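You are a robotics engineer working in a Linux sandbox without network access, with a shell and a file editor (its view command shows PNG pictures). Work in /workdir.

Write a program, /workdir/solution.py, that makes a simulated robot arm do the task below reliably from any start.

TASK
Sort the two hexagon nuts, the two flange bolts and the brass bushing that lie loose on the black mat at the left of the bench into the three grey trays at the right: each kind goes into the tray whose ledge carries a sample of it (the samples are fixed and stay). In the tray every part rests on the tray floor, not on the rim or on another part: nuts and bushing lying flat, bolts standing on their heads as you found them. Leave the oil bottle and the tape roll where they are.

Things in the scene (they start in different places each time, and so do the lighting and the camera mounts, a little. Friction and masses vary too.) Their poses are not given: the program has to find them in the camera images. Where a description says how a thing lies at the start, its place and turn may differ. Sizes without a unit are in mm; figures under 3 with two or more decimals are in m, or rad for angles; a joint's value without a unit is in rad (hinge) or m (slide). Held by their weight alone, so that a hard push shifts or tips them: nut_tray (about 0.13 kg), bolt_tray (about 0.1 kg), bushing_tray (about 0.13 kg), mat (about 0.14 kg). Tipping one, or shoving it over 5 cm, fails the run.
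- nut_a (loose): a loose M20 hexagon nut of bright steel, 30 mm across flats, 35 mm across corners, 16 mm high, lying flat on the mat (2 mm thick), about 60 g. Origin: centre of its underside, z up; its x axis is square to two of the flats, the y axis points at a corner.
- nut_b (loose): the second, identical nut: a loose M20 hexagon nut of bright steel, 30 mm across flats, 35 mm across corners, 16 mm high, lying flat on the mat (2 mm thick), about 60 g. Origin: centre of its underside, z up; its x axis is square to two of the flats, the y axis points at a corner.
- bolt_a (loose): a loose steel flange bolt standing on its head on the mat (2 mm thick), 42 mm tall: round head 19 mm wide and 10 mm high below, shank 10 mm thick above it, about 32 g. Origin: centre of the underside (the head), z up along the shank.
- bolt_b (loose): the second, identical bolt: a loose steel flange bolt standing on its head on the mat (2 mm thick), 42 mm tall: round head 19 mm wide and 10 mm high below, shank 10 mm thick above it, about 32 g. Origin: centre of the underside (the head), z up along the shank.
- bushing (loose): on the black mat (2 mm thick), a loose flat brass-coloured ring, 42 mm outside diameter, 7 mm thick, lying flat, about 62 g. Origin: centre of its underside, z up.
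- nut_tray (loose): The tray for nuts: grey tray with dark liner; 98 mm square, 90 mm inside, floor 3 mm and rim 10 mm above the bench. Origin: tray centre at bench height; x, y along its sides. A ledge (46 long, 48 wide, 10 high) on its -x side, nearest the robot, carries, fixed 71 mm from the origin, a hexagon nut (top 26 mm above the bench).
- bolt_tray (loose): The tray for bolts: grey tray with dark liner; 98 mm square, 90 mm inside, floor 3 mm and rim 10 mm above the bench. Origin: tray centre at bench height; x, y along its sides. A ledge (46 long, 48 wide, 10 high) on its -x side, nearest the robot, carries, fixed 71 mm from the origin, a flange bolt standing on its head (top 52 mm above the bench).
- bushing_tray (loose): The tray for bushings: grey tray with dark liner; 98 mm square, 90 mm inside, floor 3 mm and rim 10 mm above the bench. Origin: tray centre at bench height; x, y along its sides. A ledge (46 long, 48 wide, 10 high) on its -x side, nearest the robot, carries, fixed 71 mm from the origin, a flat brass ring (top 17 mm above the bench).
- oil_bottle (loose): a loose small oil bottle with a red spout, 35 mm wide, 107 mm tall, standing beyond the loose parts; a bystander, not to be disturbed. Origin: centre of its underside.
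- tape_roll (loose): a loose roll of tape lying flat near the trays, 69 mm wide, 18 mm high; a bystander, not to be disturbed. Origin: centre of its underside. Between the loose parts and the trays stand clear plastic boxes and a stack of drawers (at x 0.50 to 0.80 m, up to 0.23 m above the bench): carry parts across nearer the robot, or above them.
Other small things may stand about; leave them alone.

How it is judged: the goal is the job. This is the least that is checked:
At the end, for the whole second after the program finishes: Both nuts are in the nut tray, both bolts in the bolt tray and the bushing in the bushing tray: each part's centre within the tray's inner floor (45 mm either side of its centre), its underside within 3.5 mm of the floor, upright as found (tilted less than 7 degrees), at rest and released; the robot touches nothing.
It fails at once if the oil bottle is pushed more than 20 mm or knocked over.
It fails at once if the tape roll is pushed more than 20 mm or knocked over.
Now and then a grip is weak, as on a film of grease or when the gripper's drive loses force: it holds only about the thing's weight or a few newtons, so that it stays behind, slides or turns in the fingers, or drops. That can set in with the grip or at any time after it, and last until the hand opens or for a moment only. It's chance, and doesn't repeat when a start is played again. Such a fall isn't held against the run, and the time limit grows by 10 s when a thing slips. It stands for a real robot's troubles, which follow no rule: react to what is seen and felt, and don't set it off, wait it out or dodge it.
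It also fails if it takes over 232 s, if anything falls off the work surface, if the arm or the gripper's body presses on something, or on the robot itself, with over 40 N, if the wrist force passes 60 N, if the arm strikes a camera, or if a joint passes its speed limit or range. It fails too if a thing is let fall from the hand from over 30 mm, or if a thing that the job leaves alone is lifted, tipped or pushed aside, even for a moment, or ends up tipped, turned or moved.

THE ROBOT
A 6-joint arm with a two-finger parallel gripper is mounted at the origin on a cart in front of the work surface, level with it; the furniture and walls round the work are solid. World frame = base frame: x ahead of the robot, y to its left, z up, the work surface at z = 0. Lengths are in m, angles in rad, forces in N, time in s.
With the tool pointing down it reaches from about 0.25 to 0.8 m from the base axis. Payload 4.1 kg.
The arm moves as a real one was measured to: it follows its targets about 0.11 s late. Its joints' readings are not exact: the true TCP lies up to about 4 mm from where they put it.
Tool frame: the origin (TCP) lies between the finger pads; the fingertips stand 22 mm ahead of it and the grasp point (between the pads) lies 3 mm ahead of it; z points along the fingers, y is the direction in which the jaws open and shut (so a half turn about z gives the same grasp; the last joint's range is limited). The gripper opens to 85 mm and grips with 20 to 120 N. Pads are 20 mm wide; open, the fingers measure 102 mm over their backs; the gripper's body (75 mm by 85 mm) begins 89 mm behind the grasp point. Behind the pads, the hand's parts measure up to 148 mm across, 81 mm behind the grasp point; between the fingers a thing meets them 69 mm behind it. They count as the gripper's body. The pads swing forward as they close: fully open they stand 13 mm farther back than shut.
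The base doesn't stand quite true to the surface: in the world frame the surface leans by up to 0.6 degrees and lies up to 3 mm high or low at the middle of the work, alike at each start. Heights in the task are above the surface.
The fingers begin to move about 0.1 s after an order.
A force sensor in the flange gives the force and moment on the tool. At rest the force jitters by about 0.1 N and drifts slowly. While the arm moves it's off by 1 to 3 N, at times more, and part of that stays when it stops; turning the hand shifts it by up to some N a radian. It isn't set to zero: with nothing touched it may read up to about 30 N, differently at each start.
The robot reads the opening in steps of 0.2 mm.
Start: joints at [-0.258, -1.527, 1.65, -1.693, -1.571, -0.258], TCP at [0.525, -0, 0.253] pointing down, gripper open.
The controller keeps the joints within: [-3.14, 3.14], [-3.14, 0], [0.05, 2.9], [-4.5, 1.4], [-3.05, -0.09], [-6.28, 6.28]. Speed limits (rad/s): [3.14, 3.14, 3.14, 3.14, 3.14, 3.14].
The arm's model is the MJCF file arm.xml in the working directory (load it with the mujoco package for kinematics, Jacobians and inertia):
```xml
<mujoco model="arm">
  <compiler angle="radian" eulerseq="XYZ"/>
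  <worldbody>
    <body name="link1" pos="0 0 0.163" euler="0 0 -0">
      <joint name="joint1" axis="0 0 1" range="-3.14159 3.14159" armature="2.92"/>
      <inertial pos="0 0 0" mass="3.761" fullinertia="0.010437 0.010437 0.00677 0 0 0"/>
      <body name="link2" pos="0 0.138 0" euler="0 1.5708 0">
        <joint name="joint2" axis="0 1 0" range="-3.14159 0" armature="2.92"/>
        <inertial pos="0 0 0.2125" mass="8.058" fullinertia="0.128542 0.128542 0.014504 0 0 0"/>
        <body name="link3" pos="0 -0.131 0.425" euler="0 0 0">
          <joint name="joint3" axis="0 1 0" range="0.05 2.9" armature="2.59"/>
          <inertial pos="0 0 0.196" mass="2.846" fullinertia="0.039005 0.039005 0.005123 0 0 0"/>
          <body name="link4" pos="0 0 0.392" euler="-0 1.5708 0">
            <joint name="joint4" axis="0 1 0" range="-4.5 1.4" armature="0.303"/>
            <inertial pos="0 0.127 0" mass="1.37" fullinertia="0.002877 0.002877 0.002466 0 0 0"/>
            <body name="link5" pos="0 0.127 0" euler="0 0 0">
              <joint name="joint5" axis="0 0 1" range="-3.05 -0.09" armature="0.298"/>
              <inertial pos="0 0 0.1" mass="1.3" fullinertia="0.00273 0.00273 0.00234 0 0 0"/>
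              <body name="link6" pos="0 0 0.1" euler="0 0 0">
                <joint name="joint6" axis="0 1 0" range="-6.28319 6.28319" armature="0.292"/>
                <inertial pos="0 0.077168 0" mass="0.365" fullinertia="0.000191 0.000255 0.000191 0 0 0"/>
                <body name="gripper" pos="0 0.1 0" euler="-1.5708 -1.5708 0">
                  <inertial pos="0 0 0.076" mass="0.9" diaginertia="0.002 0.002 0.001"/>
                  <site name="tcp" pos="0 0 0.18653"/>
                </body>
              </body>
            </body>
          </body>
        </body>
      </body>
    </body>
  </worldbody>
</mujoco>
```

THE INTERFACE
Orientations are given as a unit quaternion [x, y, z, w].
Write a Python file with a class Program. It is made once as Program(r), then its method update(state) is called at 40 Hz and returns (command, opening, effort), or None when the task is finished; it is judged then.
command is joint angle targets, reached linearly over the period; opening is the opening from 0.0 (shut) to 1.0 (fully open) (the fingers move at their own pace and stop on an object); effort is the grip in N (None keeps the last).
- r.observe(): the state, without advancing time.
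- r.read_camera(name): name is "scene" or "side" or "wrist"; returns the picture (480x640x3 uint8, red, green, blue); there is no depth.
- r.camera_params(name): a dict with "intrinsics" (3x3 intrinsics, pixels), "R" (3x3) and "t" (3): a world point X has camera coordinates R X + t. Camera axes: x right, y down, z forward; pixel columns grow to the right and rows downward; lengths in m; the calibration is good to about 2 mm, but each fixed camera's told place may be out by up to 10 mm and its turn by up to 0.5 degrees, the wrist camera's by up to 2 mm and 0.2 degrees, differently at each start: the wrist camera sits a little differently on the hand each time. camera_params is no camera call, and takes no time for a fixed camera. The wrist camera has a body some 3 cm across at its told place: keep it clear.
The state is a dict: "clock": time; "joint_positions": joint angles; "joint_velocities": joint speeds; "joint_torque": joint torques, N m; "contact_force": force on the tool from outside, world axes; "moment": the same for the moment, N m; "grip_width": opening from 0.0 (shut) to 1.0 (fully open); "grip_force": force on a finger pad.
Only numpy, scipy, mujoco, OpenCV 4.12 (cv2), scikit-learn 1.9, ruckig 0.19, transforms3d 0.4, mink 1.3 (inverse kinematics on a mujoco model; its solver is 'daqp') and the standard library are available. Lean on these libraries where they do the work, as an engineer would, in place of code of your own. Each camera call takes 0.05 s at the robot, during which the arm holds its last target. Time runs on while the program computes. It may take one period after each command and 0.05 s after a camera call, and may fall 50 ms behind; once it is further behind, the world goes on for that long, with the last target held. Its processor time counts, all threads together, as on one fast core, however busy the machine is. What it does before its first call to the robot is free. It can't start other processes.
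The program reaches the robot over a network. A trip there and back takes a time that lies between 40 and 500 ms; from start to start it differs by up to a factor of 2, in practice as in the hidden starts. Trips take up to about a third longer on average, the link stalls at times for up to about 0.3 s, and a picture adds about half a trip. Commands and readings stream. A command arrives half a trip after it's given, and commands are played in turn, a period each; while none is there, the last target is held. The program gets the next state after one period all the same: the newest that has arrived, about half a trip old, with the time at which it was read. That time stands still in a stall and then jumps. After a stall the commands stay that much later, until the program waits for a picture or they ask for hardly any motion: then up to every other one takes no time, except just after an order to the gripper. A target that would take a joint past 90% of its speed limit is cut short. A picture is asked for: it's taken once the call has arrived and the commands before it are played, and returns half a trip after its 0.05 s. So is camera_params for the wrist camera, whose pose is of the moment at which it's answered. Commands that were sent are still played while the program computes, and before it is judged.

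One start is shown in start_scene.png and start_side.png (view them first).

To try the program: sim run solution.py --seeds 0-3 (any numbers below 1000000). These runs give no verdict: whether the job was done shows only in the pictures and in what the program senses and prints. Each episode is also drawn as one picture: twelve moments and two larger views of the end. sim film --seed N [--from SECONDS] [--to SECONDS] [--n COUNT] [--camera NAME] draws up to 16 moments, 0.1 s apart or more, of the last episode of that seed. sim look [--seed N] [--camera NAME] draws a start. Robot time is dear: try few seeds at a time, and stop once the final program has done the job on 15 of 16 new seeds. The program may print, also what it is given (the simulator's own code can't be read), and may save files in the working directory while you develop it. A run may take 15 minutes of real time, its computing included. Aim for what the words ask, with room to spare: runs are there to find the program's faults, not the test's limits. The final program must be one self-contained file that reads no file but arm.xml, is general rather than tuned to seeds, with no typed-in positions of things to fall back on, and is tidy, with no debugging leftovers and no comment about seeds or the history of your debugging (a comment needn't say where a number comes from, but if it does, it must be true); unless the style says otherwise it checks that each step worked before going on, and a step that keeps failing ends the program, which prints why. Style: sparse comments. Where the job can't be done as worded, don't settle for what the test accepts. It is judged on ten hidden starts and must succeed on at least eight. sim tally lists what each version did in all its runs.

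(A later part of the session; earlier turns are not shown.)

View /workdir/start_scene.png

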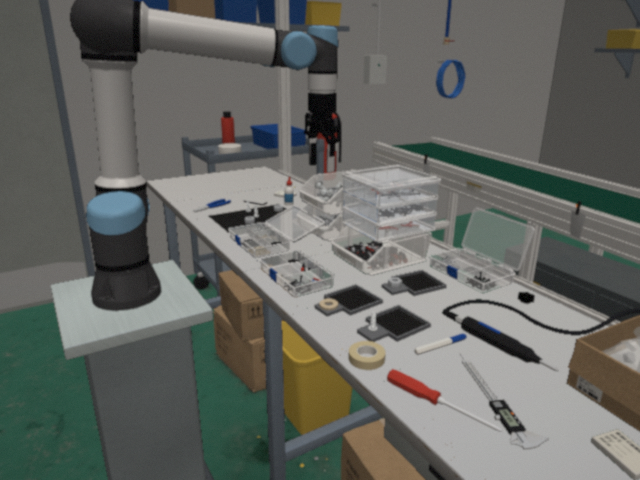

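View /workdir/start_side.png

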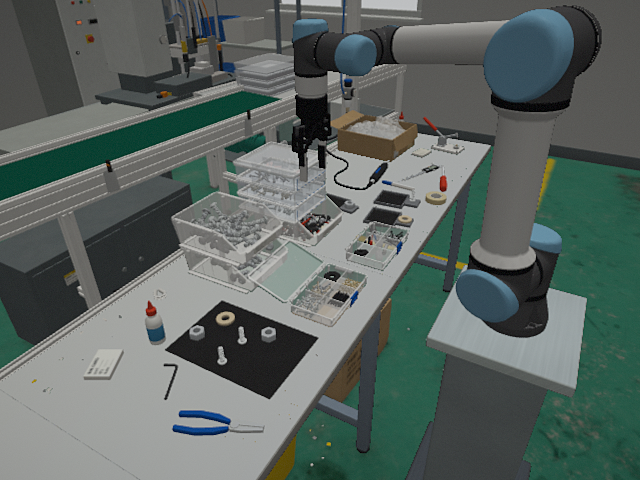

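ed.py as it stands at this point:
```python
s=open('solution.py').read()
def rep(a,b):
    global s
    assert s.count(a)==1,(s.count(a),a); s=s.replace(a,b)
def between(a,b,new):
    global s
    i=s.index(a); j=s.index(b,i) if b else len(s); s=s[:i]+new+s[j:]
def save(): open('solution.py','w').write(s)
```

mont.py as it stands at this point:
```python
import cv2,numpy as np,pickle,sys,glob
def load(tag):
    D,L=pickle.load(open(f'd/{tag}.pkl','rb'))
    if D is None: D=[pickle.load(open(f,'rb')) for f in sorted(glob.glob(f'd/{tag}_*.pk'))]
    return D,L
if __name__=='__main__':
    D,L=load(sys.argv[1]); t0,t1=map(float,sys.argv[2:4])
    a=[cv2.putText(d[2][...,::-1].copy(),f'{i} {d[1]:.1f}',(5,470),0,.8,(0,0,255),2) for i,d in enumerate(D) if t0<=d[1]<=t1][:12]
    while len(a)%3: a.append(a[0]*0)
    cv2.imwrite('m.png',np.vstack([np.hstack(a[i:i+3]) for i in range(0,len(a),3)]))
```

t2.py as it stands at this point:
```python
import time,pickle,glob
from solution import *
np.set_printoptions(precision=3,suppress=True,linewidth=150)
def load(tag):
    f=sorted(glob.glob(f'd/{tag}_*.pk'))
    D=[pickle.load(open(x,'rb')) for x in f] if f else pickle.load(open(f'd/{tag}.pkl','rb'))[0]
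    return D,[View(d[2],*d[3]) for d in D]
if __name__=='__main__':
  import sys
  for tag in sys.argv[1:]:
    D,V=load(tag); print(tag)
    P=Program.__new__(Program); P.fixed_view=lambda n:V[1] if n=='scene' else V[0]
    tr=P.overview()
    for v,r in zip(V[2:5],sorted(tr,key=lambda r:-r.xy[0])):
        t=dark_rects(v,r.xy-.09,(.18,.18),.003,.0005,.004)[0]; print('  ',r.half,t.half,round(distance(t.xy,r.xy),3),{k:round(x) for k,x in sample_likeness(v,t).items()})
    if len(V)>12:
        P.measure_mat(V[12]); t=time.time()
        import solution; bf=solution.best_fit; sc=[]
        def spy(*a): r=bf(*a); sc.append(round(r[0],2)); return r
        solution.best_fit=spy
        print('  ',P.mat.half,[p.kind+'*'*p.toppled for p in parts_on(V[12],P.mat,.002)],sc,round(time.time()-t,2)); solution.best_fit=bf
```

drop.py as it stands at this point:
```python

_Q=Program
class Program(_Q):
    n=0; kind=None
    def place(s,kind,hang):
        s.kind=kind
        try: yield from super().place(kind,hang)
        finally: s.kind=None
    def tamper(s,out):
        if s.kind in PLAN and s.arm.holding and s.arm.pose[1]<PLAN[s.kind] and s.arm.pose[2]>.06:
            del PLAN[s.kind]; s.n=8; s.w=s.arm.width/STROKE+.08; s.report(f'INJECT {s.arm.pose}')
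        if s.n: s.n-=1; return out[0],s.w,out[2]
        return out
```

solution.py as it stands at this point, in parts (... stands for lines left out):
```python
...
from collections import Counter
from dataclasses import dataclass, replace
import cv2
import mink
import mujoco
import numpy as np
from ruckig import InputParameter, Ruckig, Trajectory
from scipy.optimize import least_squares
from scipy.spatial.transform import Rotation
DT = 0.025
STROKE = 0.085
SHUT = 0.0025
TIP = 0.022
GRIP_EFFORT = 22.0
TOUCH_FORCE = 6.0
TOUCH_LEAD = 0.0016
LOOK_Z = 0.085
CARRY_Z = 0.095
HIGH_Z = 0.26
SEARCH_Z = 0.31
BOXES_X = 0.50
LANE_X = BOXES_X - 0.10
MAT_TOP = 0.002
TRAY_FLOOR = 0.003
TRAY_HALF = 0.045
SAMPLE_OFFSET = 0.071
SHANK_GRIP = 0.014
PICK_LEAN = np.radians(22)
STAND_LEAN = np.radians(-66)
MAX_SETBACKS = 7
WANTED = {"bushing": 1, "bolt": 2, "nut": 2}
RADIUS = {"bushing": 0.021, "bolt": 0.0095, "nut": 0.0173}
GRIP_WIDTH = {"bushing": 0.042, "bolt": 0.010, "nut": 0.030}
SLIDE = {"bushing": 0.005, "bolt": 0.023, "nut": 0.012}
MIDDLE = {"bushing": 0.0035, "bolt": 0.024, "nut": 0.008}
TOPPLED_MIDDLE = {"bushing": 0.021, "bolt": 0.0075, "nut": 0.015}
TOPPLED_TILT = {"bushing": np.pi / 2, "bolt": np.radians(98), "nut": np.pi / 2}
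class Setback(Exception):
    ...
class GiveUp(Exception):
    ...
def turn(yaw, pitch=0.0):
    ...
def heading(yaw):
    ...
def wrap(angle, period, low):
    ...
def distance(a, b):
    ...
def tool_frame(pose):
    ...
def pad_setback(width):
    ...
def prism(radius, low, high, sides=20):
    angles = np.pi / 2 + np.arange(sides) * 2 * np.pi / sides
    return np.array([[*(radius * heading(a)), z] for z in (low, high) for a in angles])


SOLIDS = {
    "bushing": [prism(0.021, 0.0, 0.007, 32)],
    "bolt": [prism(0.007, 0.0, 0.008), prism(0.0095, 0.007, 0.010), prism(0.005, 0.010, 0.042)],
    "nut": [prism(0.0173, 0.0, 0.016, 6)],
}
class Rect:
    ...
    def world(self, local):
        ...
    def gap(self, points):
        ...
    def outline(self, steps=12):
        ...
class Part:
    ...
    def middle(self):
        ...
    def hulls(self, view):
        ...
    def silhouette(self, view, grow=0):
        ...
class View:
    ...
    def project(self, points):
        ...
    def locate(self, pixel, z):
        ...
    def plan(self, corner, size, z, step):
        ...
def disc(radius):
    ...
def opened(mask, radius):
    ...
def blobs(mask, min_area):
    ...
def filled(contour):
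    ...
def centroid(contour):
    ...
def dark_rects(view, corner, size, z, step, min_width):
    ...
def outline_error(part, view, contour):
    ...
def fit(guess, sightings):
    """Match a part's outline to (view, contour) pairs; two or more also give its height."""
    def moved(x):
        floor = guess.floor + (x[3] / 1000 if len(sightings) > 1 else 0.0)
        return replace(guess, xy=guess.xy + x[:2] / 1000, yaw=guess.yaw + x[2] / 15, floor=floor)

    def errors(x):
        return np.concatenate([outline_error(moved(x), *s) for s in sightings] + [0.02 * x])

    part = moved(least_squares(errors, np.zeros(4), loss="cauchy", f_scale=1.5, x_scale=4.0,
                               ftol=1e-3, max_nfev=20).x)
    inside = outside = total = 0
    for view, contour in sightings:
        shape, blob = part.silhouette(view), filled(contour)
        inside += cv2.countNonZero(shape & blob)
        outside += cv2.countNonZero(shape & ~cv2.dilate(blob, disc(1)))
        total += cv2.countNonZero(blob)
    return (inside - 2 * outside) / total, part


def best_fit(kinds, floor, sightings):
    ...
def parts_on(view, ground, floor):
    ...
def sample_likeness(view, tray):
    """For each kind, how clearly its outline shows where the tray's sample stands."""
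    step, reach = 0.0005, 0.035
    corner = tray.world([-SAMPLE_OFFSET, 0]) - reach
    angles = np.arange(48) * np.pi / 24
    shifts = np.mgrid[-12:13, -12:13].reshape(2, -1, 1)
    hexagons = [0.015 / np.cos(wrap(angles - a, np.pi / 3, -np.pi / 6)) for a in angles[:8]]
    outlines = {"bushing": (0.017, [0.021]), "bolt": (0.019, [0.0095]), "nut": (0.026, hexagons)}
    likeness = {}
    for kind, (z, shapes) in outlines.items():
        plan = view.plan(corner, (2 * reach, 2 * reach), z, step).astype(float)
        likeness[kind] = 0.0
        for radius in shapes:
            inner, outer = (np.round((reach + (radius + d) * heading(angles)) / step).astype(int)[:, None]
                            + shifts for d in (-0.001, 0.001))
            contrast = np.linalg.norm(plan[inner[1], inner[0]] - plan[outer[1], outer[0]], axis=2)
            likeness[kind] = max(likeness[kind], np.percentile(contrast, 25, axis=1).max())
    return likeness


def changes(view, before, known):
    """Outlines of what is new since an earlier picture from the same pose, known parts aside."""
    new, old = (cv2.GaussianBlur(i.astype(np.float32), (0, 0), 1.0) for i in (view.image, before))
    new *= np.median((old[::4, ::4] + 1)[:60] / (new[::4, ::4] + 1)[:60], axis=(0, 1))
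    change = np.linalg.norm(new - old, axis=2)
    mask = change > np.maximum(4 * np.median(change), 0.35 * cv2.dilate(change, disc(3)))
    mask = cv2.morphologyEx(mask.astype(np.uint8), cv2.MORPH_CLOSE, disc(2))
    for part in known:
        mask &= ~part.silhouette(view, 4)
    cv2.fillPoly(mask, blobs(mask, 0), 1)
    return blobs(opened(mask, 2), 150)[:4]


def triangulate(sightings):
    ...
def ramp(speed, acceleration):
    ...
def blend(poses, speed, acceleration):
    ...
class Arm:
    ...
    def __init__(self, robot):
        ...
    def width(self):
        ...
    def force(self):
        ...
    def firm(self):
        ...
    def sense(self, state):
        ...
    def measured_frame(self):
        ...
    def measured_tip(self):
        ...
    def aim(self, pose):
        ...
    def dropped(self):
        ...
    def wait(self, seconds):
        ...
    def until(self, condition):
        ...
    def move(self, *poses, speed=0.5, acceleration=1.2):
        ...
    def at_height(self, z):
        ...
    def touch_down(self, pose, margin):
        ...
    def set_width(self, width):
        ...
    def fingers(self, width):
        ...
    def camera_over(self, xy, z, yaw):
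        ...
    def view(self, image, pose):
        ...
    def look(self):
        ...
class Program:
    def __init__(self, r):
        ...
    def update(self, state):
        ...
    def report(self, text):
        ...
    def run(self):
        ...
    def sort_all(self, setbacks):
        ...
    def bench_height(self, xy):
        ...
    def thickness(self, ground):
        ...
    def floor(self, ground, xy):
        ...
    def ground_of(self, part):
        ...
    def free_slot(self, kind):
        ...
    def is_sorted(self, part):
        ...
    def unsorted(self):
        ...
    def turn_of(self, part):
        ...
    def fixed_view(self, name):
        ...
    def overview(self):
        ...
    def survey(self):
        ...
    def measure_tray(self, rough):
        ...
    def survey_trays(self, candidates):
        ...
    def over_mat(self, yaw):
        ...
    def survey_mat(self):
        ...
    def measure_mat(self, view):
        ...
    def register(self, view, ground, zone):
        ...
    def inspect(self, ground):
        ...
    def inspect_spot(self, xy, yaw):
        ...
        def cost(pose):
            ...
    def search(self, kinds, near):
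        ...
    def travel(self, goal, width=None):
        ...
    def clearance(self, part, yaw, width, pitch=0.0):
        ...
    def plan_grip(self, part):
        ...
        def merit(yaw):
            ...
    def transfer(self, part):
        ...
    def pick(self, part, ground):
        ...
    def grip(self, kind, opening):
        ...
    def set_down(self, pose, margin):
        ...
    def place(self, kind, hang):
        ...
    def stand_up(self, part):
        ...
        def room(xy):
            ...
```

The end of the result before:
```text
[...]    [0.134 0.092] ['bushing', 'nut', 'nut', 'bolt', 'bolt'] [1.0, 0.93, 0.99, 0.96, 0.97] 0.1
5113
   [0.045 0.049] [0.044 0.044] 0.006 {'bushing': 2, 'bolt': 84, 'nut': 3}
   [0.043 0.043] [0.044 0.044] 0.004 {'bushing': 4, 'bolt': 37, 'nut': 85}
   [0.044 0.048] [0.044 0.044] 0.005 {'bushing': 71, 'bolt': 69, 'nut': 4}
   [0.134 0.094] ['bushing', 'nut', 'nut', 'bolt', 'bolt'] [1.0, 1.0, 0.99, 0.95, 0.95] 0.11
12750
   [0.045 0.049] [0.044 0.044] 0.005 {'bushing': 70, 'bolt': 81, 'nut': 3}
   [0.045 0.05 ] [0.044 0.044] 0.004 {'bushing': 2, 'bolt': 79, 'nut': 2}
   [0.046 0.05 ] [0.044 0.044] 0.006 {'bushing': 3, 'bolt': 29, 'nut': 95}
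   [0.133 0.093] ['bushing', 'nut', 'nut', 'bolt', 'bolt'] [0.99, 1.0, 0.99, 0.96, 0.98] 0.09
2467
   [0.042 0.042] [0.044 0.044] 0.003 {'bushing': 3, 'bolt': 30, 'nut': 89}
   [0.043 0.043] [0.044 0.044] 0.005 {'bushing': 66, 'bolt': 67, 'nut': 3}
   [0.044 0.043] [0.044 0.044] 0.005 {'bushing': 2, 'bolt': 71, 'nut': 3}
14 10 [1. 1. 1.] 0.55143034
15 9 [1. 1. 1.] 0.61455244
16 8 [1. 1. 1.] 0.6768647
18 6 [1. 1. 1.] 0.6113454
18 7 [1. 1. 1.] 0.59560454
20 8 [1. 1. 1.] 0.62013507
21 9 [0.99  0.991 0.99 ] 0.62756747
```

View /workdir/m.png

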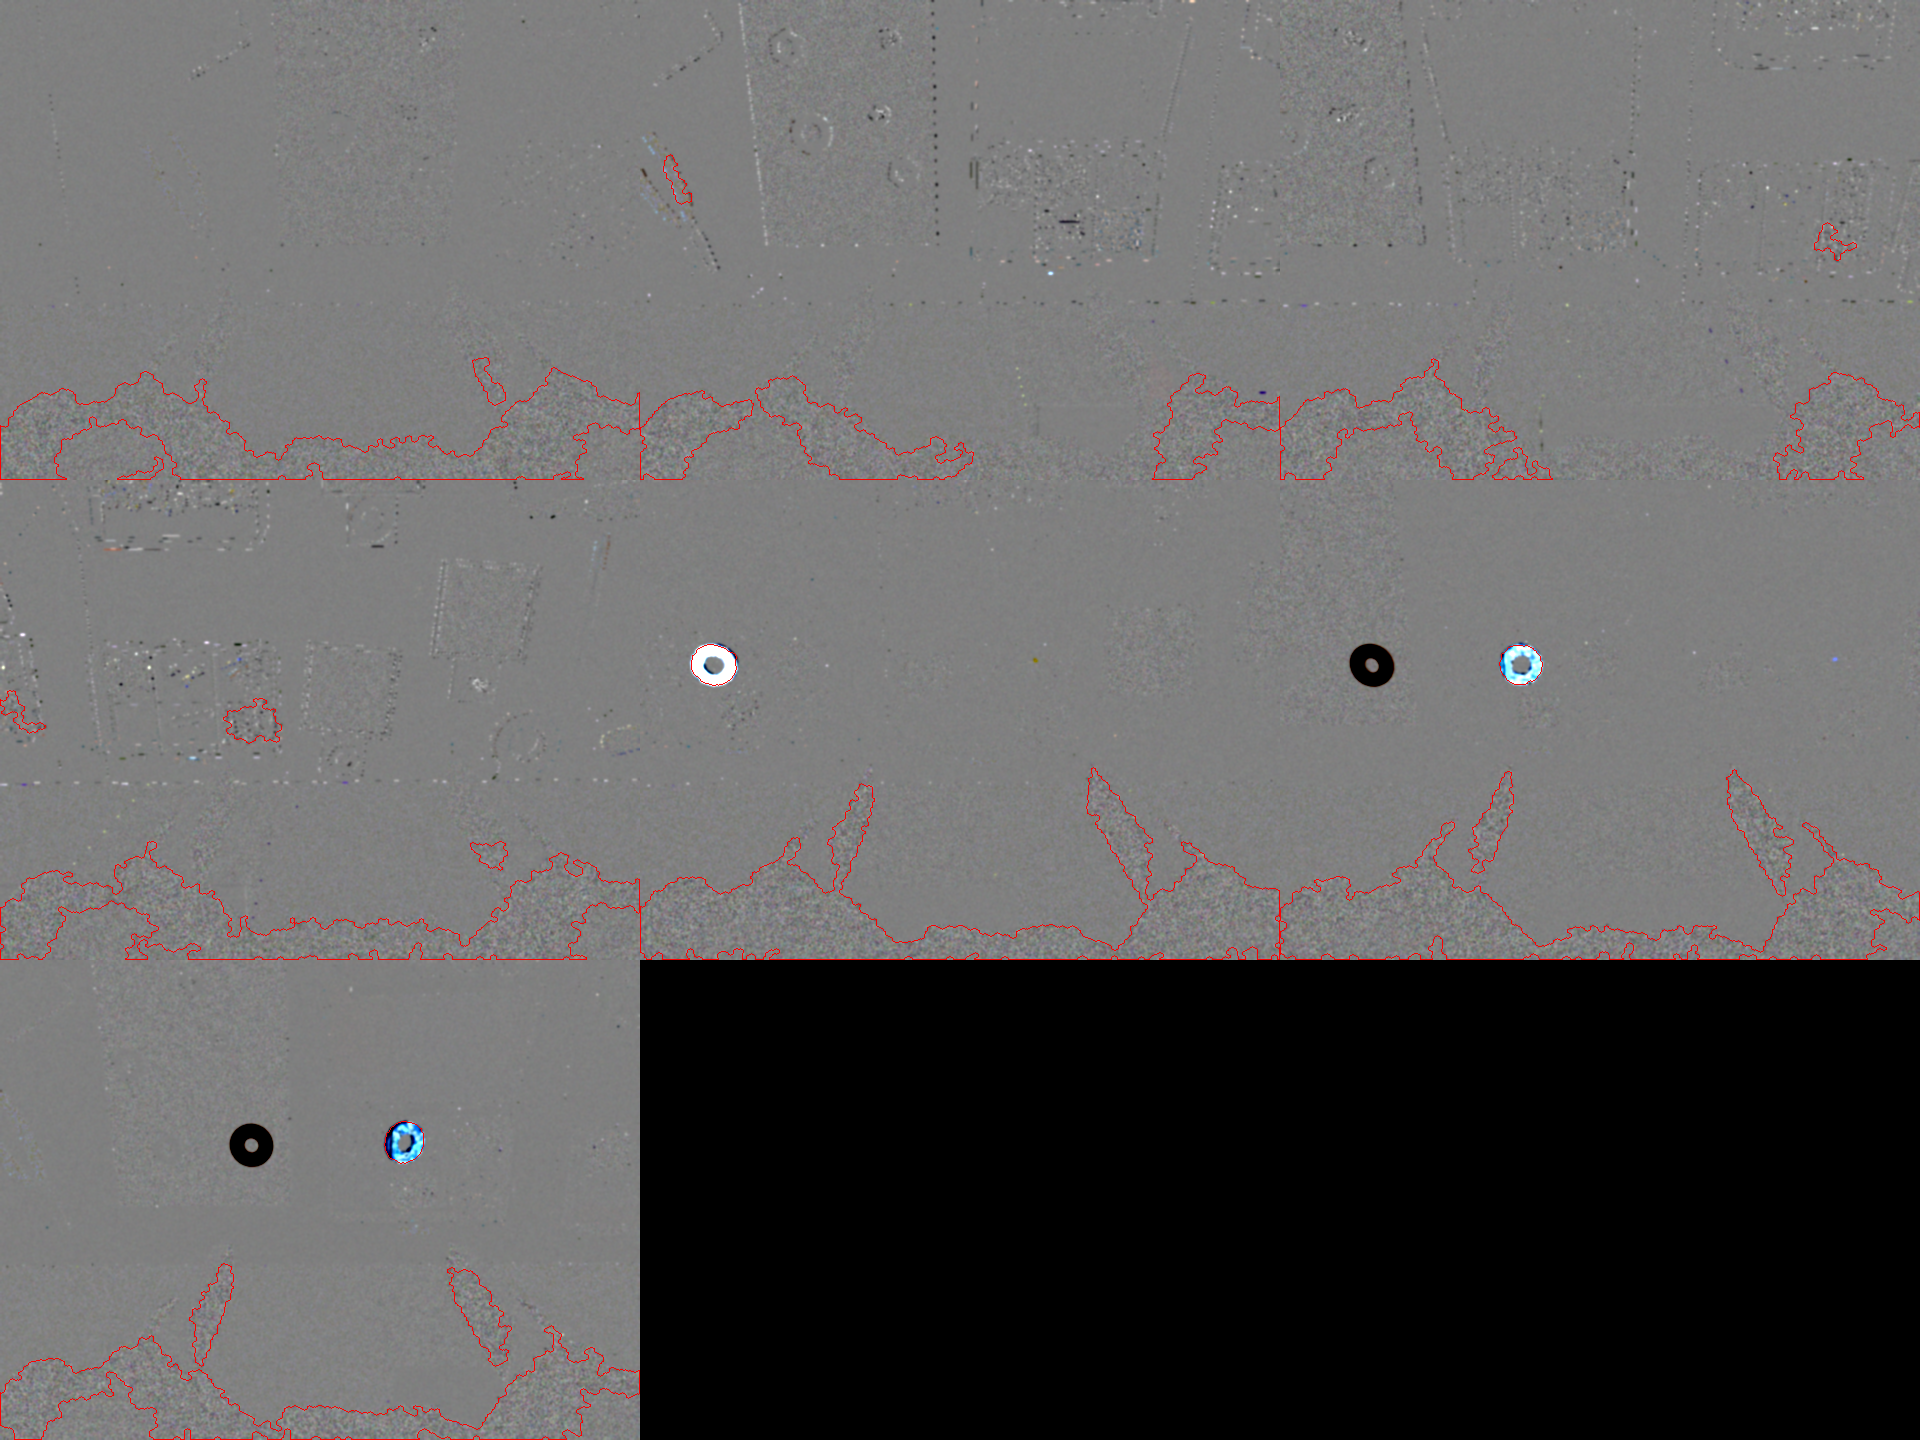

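```bash
cd /workdir; cat > e4.py <<'E'
from ed import *
rep("""    mask = change > np.maximum(4 * np.median(change), 0.35 * cv2.dilate(change, disc(3)))
""","""    gray = old.mean(axis=2)
    noise = 3.5 + 250 / (gray + 20) + 0.15 * cv2.morphologyEx(gray, cv2.MORPH_GRADIENT, disc(1))
    mask = change > np.maximum(noise, 0.35 * cv2.dilate(change, disc(3)))
    mask[view.clear_rows + 25:] = False
""")
rep("inside - 2 * outside","inside - 3 * outside")
save()
E
python3 e4.py; (cat solution.py hook.py drop.py; echo "PLAN={'bolt':.322}") | sed 's/s.arm.pose\[1\]<PLAN\[s.kind\]/s.arm.pose[0]<.53/' > dev2.py; (cat solution.py hook.py drop.py; echo "PLAN={'bolt':-.20,'nut':-.22}") > dev3.py; (sim run dev2.py --seeds 4 > a.txt 2>&1 &  sim run dev3.py --seeds 5 > b.txt 2>&1; wait); cat a.txt b.txt
```

```text
seed 4: ran (179.49 s, 0.94 s of it while the program computed)
  peaks (forces smoothed over 0.04 s; joint_speed as a share of its limit): {'wrist_N': 30.35, 'joint_speed': 0.72}
  printed:
    tag 12750 [ 0.0732 -0.0083 -0.1658]
    20.5 s: survey [ 0.0735 -0.0076 -0.1658] ['bushing', 'nut', 'nut', 'bolt', 'bolt'] {'bushing': array([ 0.6342, -0.3022]), 'nut': array([ 0.3927, -0.2825]), 'bolt': array([ 0.4748, -0.4204])}
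    28.1 s:   touch [ 0.4756  0.4084 -0.0023 -0.5236  0.    ] err -0.2 margin 9.0 w 56.1 gf 3 took 4.5
    36.5 s:   touch [ 0.6342 -0.3022  0.002   0.      0.    ] err 3.9 margin 14.0 w 38.7 gf 23 took 3.8
    47.2 s: INJECT [0.525  0.3093 0.095  1.0472 0.    ]
    48.3 s: bolt: it slipped out of the fingers
    55.3 s: bolt: found on its side at [0.463 0.282 0.005]
    71.5 s:   touch [ 0.4535 -0.4239  0.0207 -0.0697  0.    ] err 0.0 margin 27.6 w 7.7 gf 24 took 7.9
    80.5 s:   touch [ 0.5568  0.4231 -0.0003 -1.0029  0.    ] err -0.2 margin 3.0 w 44.1 gf 3 took 3.1
    89.8 s:   touch [ 0.3713 -0.2855  0.0073 -0.0928  0.    ] err -0.0 margin 15.9 w 28.4 gf 24 took 5.1
    98.1 s:   touch [ 0.4356  0.313  -0.0003 -1.2423  0.    ] err 0.5 margin 3.2 w 44.1 gf 4 took 3.2
    106.5 s:   touch [ 0.4144 -0.2802  0.0072 -0.0919  0.    ] err -0.1 margin 14.5 w 28.6 gf 23 took 4.8
    119.3 s:   touch [ 0.4632  0.2819 -0.0028  1.0236  0.    ] err 4.8 margin 30.0 w 29.1 gf 4 took 7.5
    129.9 s:   touch [ 0.4465  0.3908  0.0109 -0.9151  0.    ] err -6.7 margin 12.0 w 7.1 gf 25 took 6.1
    139.7 s:   touch [0.4455 0.3926 0.0051 2.2304 0.384 ] err -0.8 margin 2.4 w 29.1 gf 3 took 3.4
    151.0 s:   touch [ 0.4466  0.3907  0.0258 -0.9151 -1.1519] err -0.5 margin 12.0 w 7.0 gf 24 took 4.4
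    170.0 s:   touch [ 0.4964 -0.4176  0.0208 -0.0707  0.    ] err 0.2 margin 25.5 w 7.8 gf 24 took 7.3
    177.7 s: all five parts are in their trays
    [('nut', [21.4, 5.0]), ('nut', [-20.8, -4.3]), ('bolt', [20.8, 4.8]), ('bolt', [-20.9, -4.3]), ('bushing', [0.4, 0.5])]
seed 4 drawn, picture: /workdir/pics/film_10_4.png
1 run
seed 5: stopped at 232.01 s: out of time (232.01 s, 2.02 s of it while the program computed)
  peaks (forces smoothed over 0.04 s; joint_speed as a share of its limit): {'wrist_N': 27.52, 'joint_speed': 0.72}
  printed:
    tag 2467 [ 0.0732 -0.0083 -0.1658]
    21.3 s: survey [ 0.0722 -0.0084 -0.1658] ['bushing', 'nut', 'nut', 'bolt', 'bolt'] {'bushing': array([ 0.4898, -0.432 ]), 'nut': array([ 0.6345, -0.3136]), 'bolt': array([ 0.4516, -0.2956])}
    29.2 s:   touch [ 0.5283  0.4298 -0.0023  0.      0.    ] err -0.4 margin 9.0 w 56.1 gf 4 took 5.1
    38.0 s:   touch [ 0.4898 -0.432   0.0018 -0.0588  0.    ] err 4.9 margin 14.0 w 38.8 gf 23 took 4.1
    48.2 s: INJECT [ 0.4249 -0.2111  0.095  -0.0902  0.    ]
    49.4 s: bolt: it slipped out of the fingers
    53.1 s: bolt: found on its side at [ 0.432 -0.299  0.008]
    62.7 s:   touch [ 0.4322 -0.2987  0.007   1.5135  0.    ] err -1.0 margin 12.0 w 29.1 gf 4 took 7.5
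    73.0 s:   touch [ 0.4042  0.3313  0.0049 -0.9154  0.    ] err -1.7 margin 12.0 w 7.1 gf 25 took 5.3
    98.3 s:   touch [ 0.4294 -0.2984  0.0215 -0.1049  0.    ] err -1.6 margin 26.8 w 7.8 gf 25 took 9.0
    106.6 s:   touch [ 0.4633  0.398  -0.0005  0.7079  0.    ] err 0.2 margin 2.9 w 44.1 gf 3 took 3.1
    110.2 s: INJECT [ 0.4078 -0.2205  0.095  -0.0247  0.    ]
    111.6 s: nut: it slipped out of the fingers
    134.6 s: bolt: it is nowhere to be seen
    158.6 s: bolt: it is nowhere to be seen
    182.6 s: bolt: it is nowhere to be seen
    207.0 s: bolt: found on its side at [ 0.452 -0.359  0.004]
    216.1 s:   touch [ 0.4248 -0.2864  0.0037 -0.3955  0.    ] err 0.6 margin 12.0 w 44.1 gf 4 took 5.5
    225.2 s:   touch [ 0.6125 -0.3174  0.008  -0.047   0.    ] err -1.8 margin 16.0 w 28.7 gf 21 took 6.2
seed 5 drawn, picture: /workdir/pics/film_9_5.png
1 run
```

```bash
cd /workdir; python3 mont.py 2467 50 118;  sim film --seed 5 --from 72 --to 86 --n 12 --camera side; sim film --seed 4 --from 138 --to 156 --n 12 --camera side; ls -t pics | head -3
```

View /workdir/m.png

```text
picture: /workdir/pics/part_2_5.png
picture: /workdir/pics/part_3_4.png
part_3_4.png
part_2_5.png
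film_9_5.png
```

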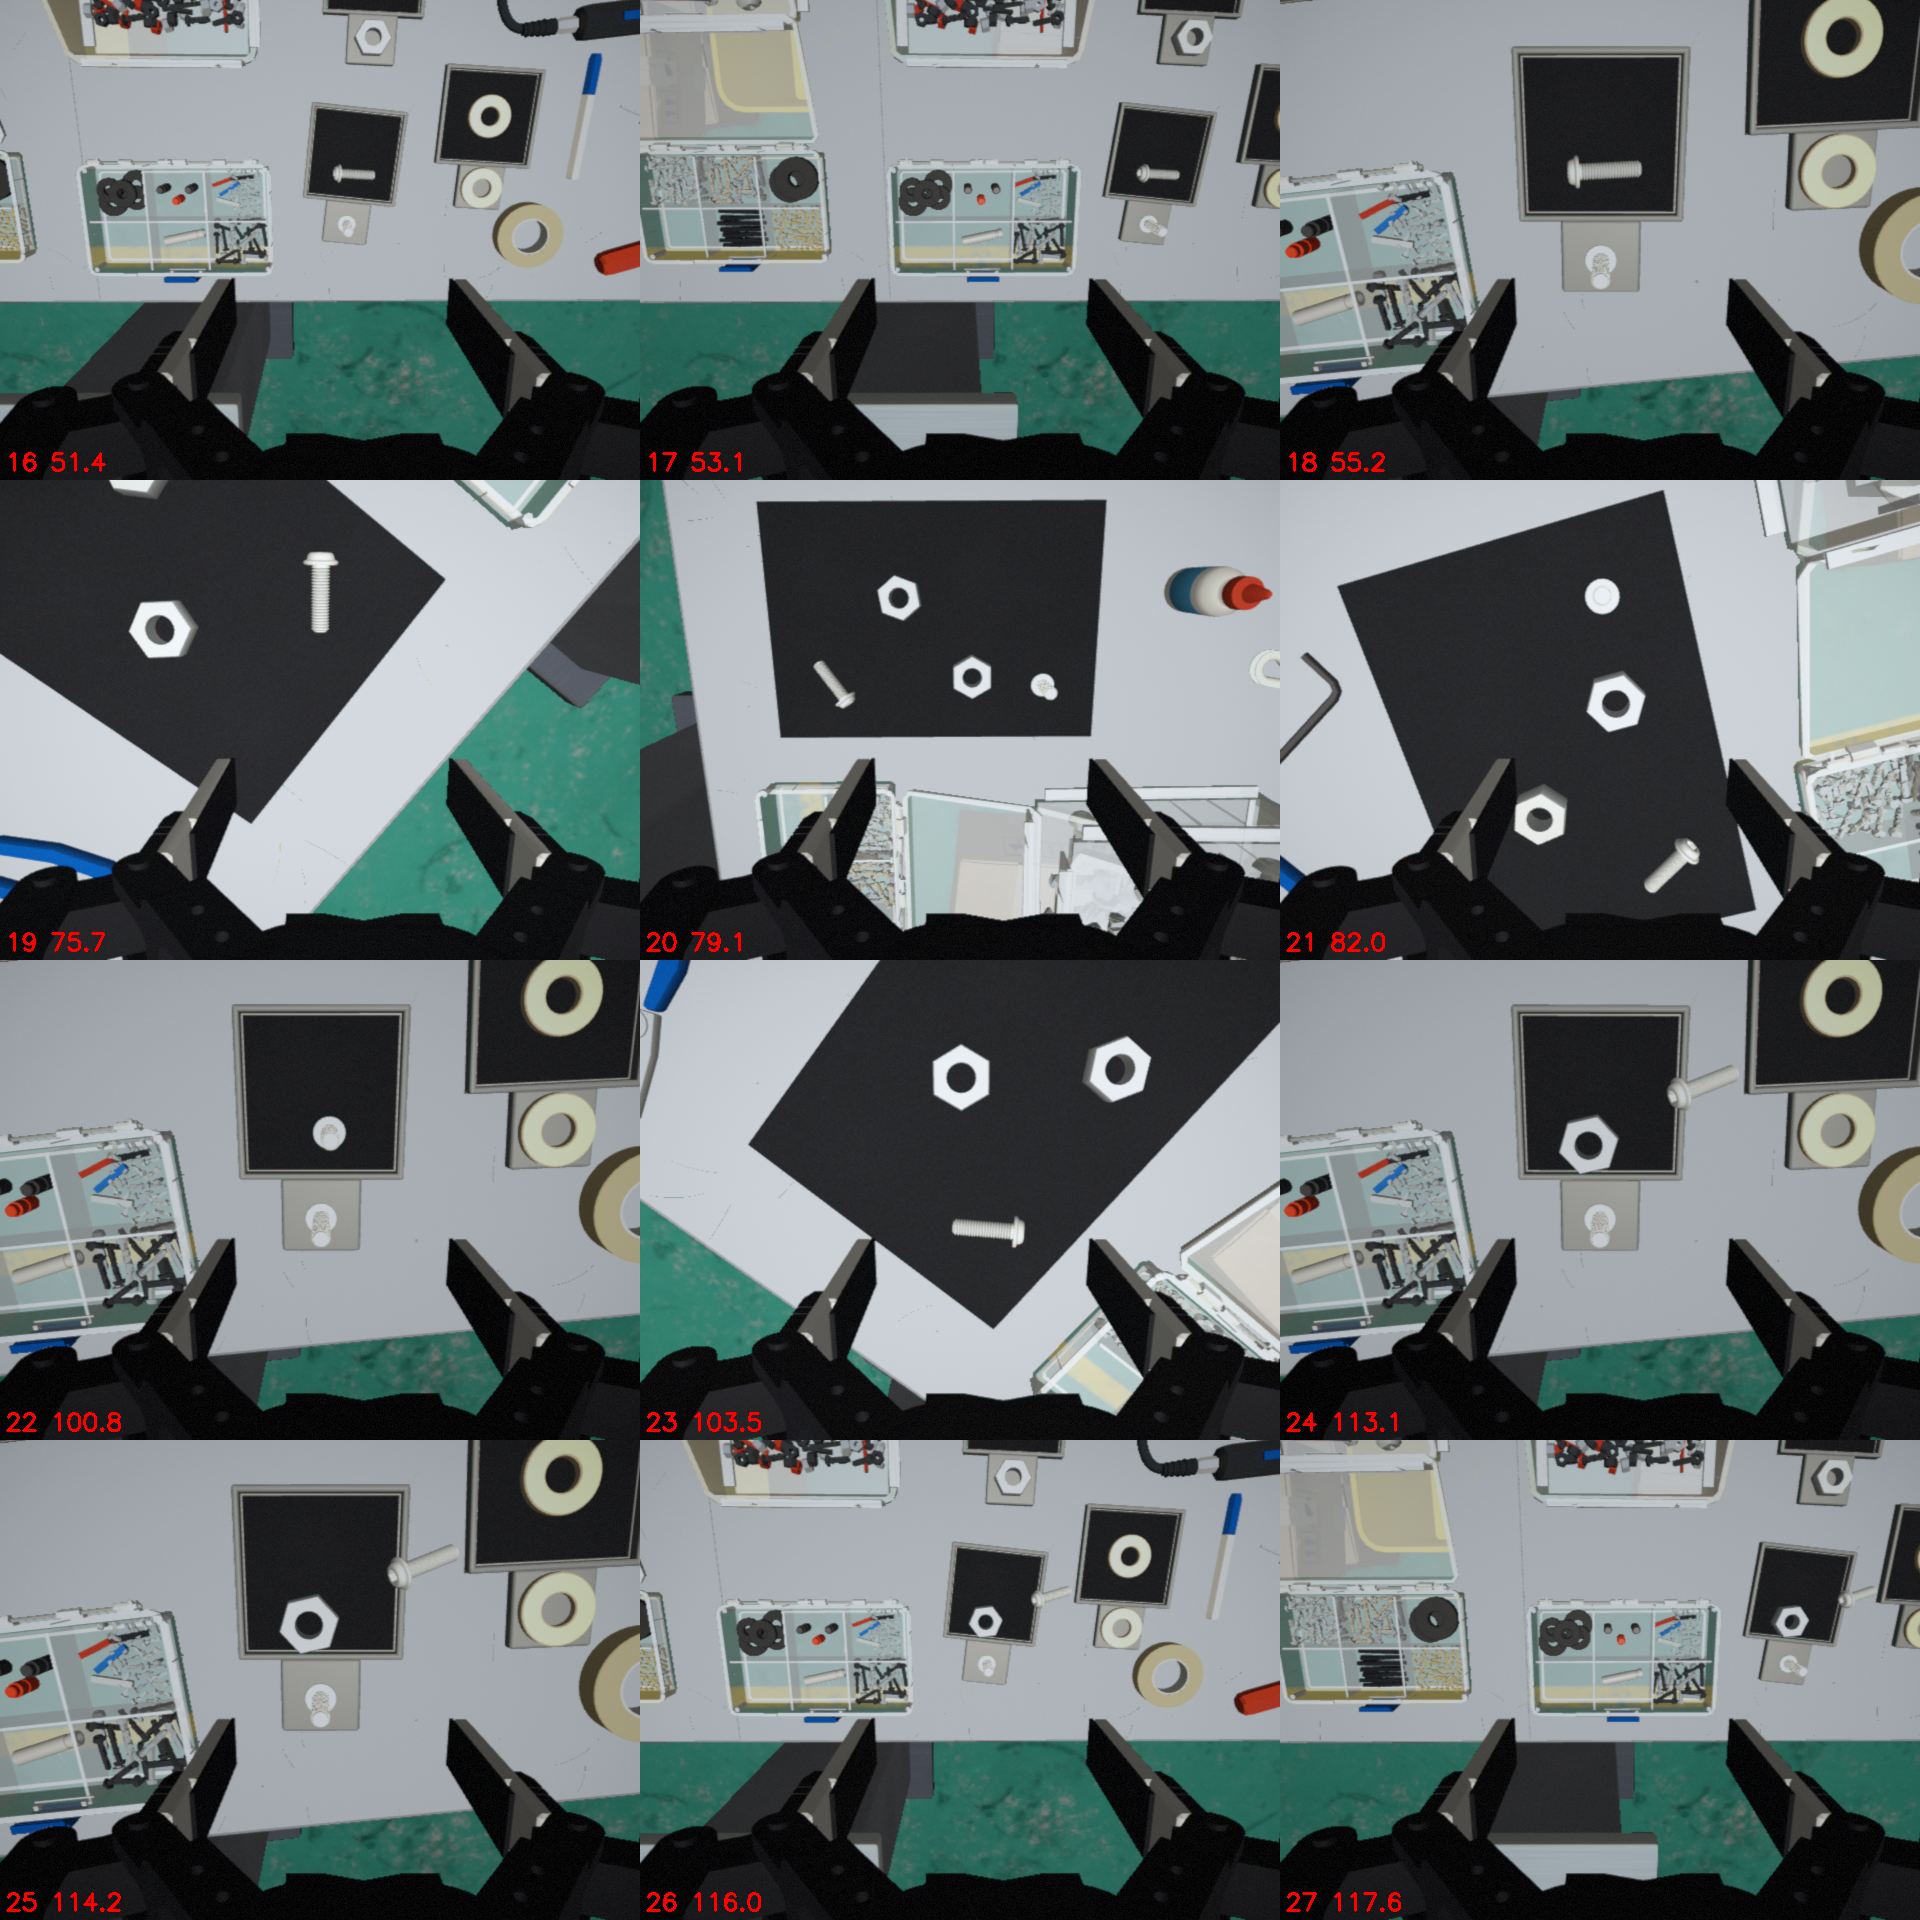

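```bash
cd /workdir; sed -i 's/"bolt": \[prism(0.007, 0.0, 0.008), prism(0.0095, 0.007, 0.010), prism(0.005, 0.010, 0.042)\]/"bolt": [prism(0.007, 0.0, 0.005), prism(0.0095, 0.005, 0.007), prism(0.005, 0.007, 0.042)]/; s/"bolt": (0.019, \[0.0095\])/"bolt": (0.017, [0.0095])/' solution.py
cat > t4.py <<'E'
from t2 import *
import solution
D,V=load(2467)
P=Program.__new__(Program); P.fixed_view=lambda n:V[1] if n=='scene' else V[0]
P.overview();P.measure_mat(V[12])
bf=solution.best_fit
def spy(*a): r=bf(*a); print('    ',r); return r
solution.best_fit=spy
for i in (19,20,23): print(i); parts_on(V[i],P.mat,.002)
o=[];S=[]
for j in range(26,31):
    for i in range(5,11):
        if np.abs(D[i][4]-D[j][4]).max()<1e-3:
            im=np.clip(128+4*(V[j].image.astype(int)-V[i].image),0,255).astype('u1')
            c=changes(V[j],V[i].image,[]); cv2.polylines(im,c,True,(0,0,255))
            u,v=V[j].project([.452,-.359,.01]).astype(int)
            S+=[(V[j],x) for x in c if distance(centroid(x),(u,v))<20]
            if 60<u<580:o.append(cv2.resize(im[v-60:v+60,u-60:u+60],None,fx=5,fy=5,interpolation=0))
cv2.imwrite('m.png',np.hstack(o))
import itertools
for pr in itertools.combinations(S,2):
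    p,m=triangulate(pr); print(p,m); spy(['bolt'],p[2]-.01,pr)
E
python3 t4.py
```

View /workdir/m.png

```text
19
     (0.9170506912442397, Part(kind='nut', xy=array([0.463, 0.398]), floor=0.002, yaw=np.float64(0.15703820870413787), toppled=False))
     (0.7048629700446144, Part(kind='bushing', xy=array([0.405, 0.33 ]), floor=0.002, yaw=np.float64(3.783809007843503), toppled=True))
20
     (0.9951856946354883, Part(kind='nut', xy=array([0.463, 0.398]), floor=0.002, yaw=np.float64(0.16959237630917062), toppled=False))
     (0.9961919268849961, Part(kind='nut', xy=array([0.521, 0.336]), floor=0.002, yaw=np.float64(-0.0019966773594584032), toppled=False))
     (0.9283333333333333, Part(kind='bolt', xy=array([0.405, 0.332]), floor=0.002, yaw=np.float64(2.2232953461414806), toppled=True))
     (0.9319371727748691, Part(kind='bolt', xy=array([0.579, 0.329]), floor=0.002, yaw=np.float64(-0.002688116774771885), toppled=False))
23
     (0.8957016434892541, Part(kind='nut', xy=array([0.52 , 0.336]), floor=0.002, yaw=np.float64(0.016869290230496926), toppled=False))
     (1.0, Part(kind='nut', xy=array([0.463, 0.398]), floor=0.002, yaw=np.float64(0.1842749958191404), toppled=False))
[ 0.455 -0.356 -0.002] 3.874789282877657
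     (0.358120423108218, Part(kind='bolt', xy=array([ 0.452, -0.36 ]), floor=np.float64(-0.006859391154218917), yaw=np.float64(-1.3239233756535624), toppled=True))
[ 0.456 -0.351  0.023] 3.101207564342417
     (0.5387869822485207, Part(kind='bolt', xy=array([ 0.452, -0.357]), floor=np.float64(0.004646433650061602), yaw=np.float64(-1.3487825112961125), toppled=True))
[ 0.459 -0.349  0.01 ] 0.773402621468307
     (0.13215859030837004, Part(kind='bolt', xy=array([ 0.454, -0.349]), floor=np.float64(0.001711733681329906), yaw=np.float64(1.6647049172737938), toppled=False))
```

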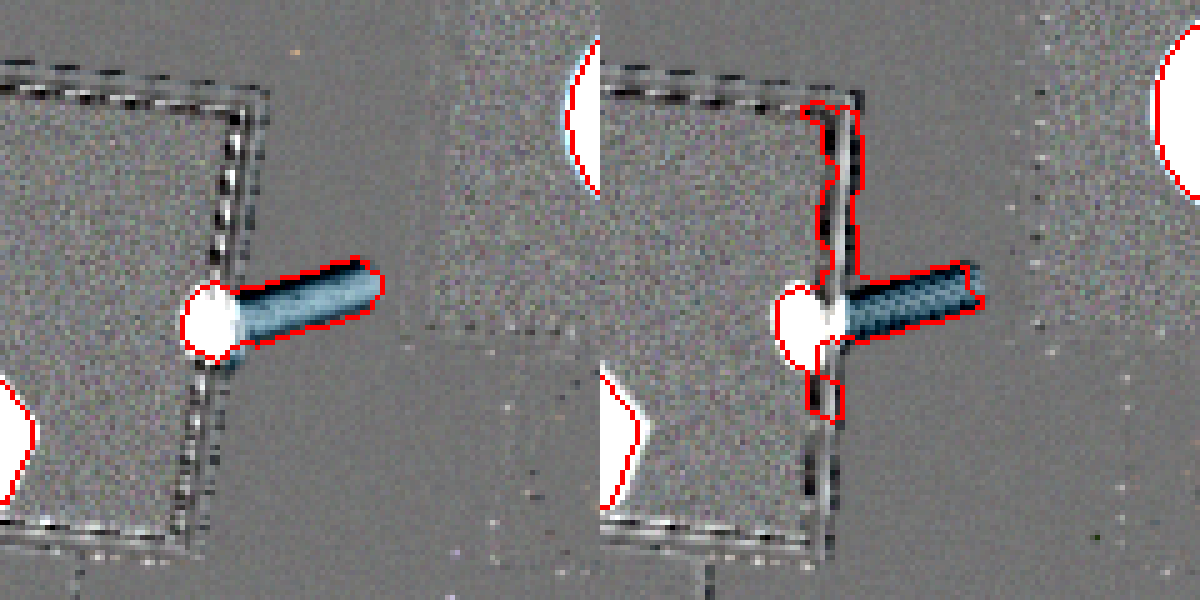

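```bash
cd /workdir; cat > e5.py <<'E'
from ed import *
between("    change = np.linalg.norm(new - old","    mask[view.clear_rows + 25","""    # Comparing with the range of the neighbouring pixels forgives a slight shift.
    change = np.linalg.norm(new - np.clip(new, cv2.erode(old, disc(1)), cv2.dilate(old, disc(1))), axis=2)
    noise = 3 + 150 / (old.mean(axis=2) + 20)
    mask = change > np.maximum(noise, 0.35 * cv2.dilate(change, disc(2)))
""")
save()
E
python3 e5.py; cat >> t4.py <<'E'
f=solution.fit
def fs(g,s): r=f(g,s); print(g.kind,g.toppled,round(g.yaw,2),r); return r
solution.fit=fs
parts_on(V[19],Rect(np.array([.405,.331]),0,np.array([.035,.035])),.002)
E
python3 t4.py | cut -c1-190
```

```text
19
     (0.9170506912442397, Part(kind='nut', xy=array([0.463, 0.398]), floor=0.002, yaw=np.float64(0.15703820870413787), toppled=False))
     (0.7048629700446144, Part(kind='bushing', xy=array([0.405, 0.33 ]), floor=0.002, yaw=np.float64(3.783809007843503), toppled=True))
20
     (0.9951856946354883, Part(kind='nut', xy=array([0.463, 0.398]), floor=0.002, yaw=np.float64(0.16959237630917062), toppled=False))
     (0.9961919268849961, Part(kind='nut', xy=array([0.521, 0.336]), floor=0.002, yaw=np.float64(-0.0019966773594584032), toppled=False))
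     (0.9283333333333333, Part(kind='bolt', xy=array([0.405, 0.332]), floor=0.002, yaw=np.float64(2.2232953461414806), toppled=True))
     (0.9319371727748691, Part(kind='bolt', xy=array([0.579, 0.329]), floor=0.002, yaw=np.float64(-0.002688116774771885), toppled=False))
23
     (0.8957016434892541, Part(kind='nut', xy=array([0.52 , 0.336]), floor=0.002, yaw=np.float64(0.016869290230496926), toppled=False))
     (1.0, Part(kind='nut', xy=array([0.463, 0.398]), floor=0.002, yaw=np.float64(0.1842749958191404), toppled=False))
[ 0.451 -0.354  0.008] 0.4706972592851173
     (0.3845077720207254, Part(kind='bolt', xy=array([ 0.451, -0.36 ]), floor=np.float64(-0.007189100536910783), yaw=np.float64(-1.3116356852972881), toppled=True))
[ 0.451 -0.353  0.013] 0.2423300371070809
     (0.7121383647798741, Part(kind='bolt', xy=array([ 0.452, -0.357]), floor=np.float64(0.0031963640583163814), yaw=np.float64(-1.3187444046114485), toppled=True))
[ 0.451 -0.353  0.011] 0.22835297752982342
     (0.41046364594309803, Part(kind='bolt', xy=array([ 0.451, -0.356]), floor=np.float64(-0.0009144533990909918), yaw=np.float64(-1.3088996001944413), toppled=True))
bushing False 0 (-4.245272206303725, Part(kind='bushing', xy=array([0.407, 0.329]), floor=0.002, yaw=np.float64(-0.2699377039450136), toppled=False))
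bolt False 0 (-0.13581661891117477, Part(kind='bolt', xy=array([0.407, 0.327]), floor=0.002, yaw=np.float64(0.17912458871080203), toppled=False))
nut False 0 (-1.8756446991404012, Part(kind='nut', xy=array([0.409, 0.326]), floor=0.002, yaw=np.float64(-0.3061038341135385), toppled=False))
nut False 0.5 (-1.8349570200573067, Part(kind='nut', xy=array([0.408, 0.326]), floor=0.002, yaw=np.float64(0.6472371980292819), toppled=False))
bushing True 3.23 (0.7146131805157593, Part(kind='bushing', xy=array([0.405, 0.329]), floor=0.002, yaw=np.float64(3.7322216293960135), toppled=True))
bushing True 4.13 (0.7226361031518624, Part(kind='bushing', xy=array([0.406, 0.33 ]), floor=0.002, yaw=np.float64(3.8375545310332546), toppled=True))
bolt True 2.13 (0.3673352435530086, Part(kind='bolt', xy=array([0.407, 0.328]), floor=0.002, yaw=np.float64(2.219091962327117), toppled=True))
bolt True 5.27 (0.6521489971346704, Part(kind='bolt', xy=array([0.408, 0.327]), floor=0.002, yaw=np.float64(5.356578980373248), toppled=True))
nut True 3.23 (-0.2636103151862464, Part(kind='nut', xy=array([0.409, 0.328]), floor=0.002, yaw=np.float64(3.65703620211341), toppled=True))
nut True 4.13 (-0.2659025787965616, Part(kind='nut', xy=array([0.406, 0.325]), floor=0.002, yaw=np.float64(3.9188208022022537), toppled=True))
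bushing False 0 (-5.675644699140401, Part(kind='bushing', xy=array([0.396, 0.318]), floor=0.002, yaw=np.float64(0.06000546405601914), toppled=False))
bushing False 0 (-5.8085959885386815, Part(kind='bushing', xy=array([0.415, 0.342]), floor=0.002, yaw=np.float64(-1.5870051737909145), toppled=False))
bolt False 0 (0.17421203438395416, Part(kind='bolt', xy=array([0.413, 0.319]), floor=0.002, yaw=np.float64(0.16197319857422549), toppled=False))
bolt False 0 (-0.1472779369627507, Part(kind='bolt', xy=array([0.406, 0.331]), floor=0.002, yaw=np.float64(0.3006401440360427), toppled=False))
nut False 0 (-1.9879656160458452, Part(kind='nut', xy=array([0.406, 0.322]), floor=0.002, yaw=np.float64(-0.8458832580318434), toppled=False))
nut False 0 (-2.9495702005730657, Part(kind='nut', xy=array([0.413, 0.336]), floor=0.002, yaw=np.float64(-0.37935321126704635), toppled=False))
nut False 0.5 (-2.358166189111748, Part(kind='nut', xy=array([0.403, 0.321]), floor=0.002, yaw=np.float64(0.024405729255280728), toppled=False))
nut False 0.5 (-2.9535816618911173, Part(kind='nut', xy=array([0.413, 0.336]), floor=0.002, yaw=np.float64(-0.38468713773766094), toppled=False))
     (0.6926361031518624, Part(kind='bushing', xy=array([0.406, 0.33 ]), floor=0.002, yaw=np.float64(3.8375545310332546), toppled=True))
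```

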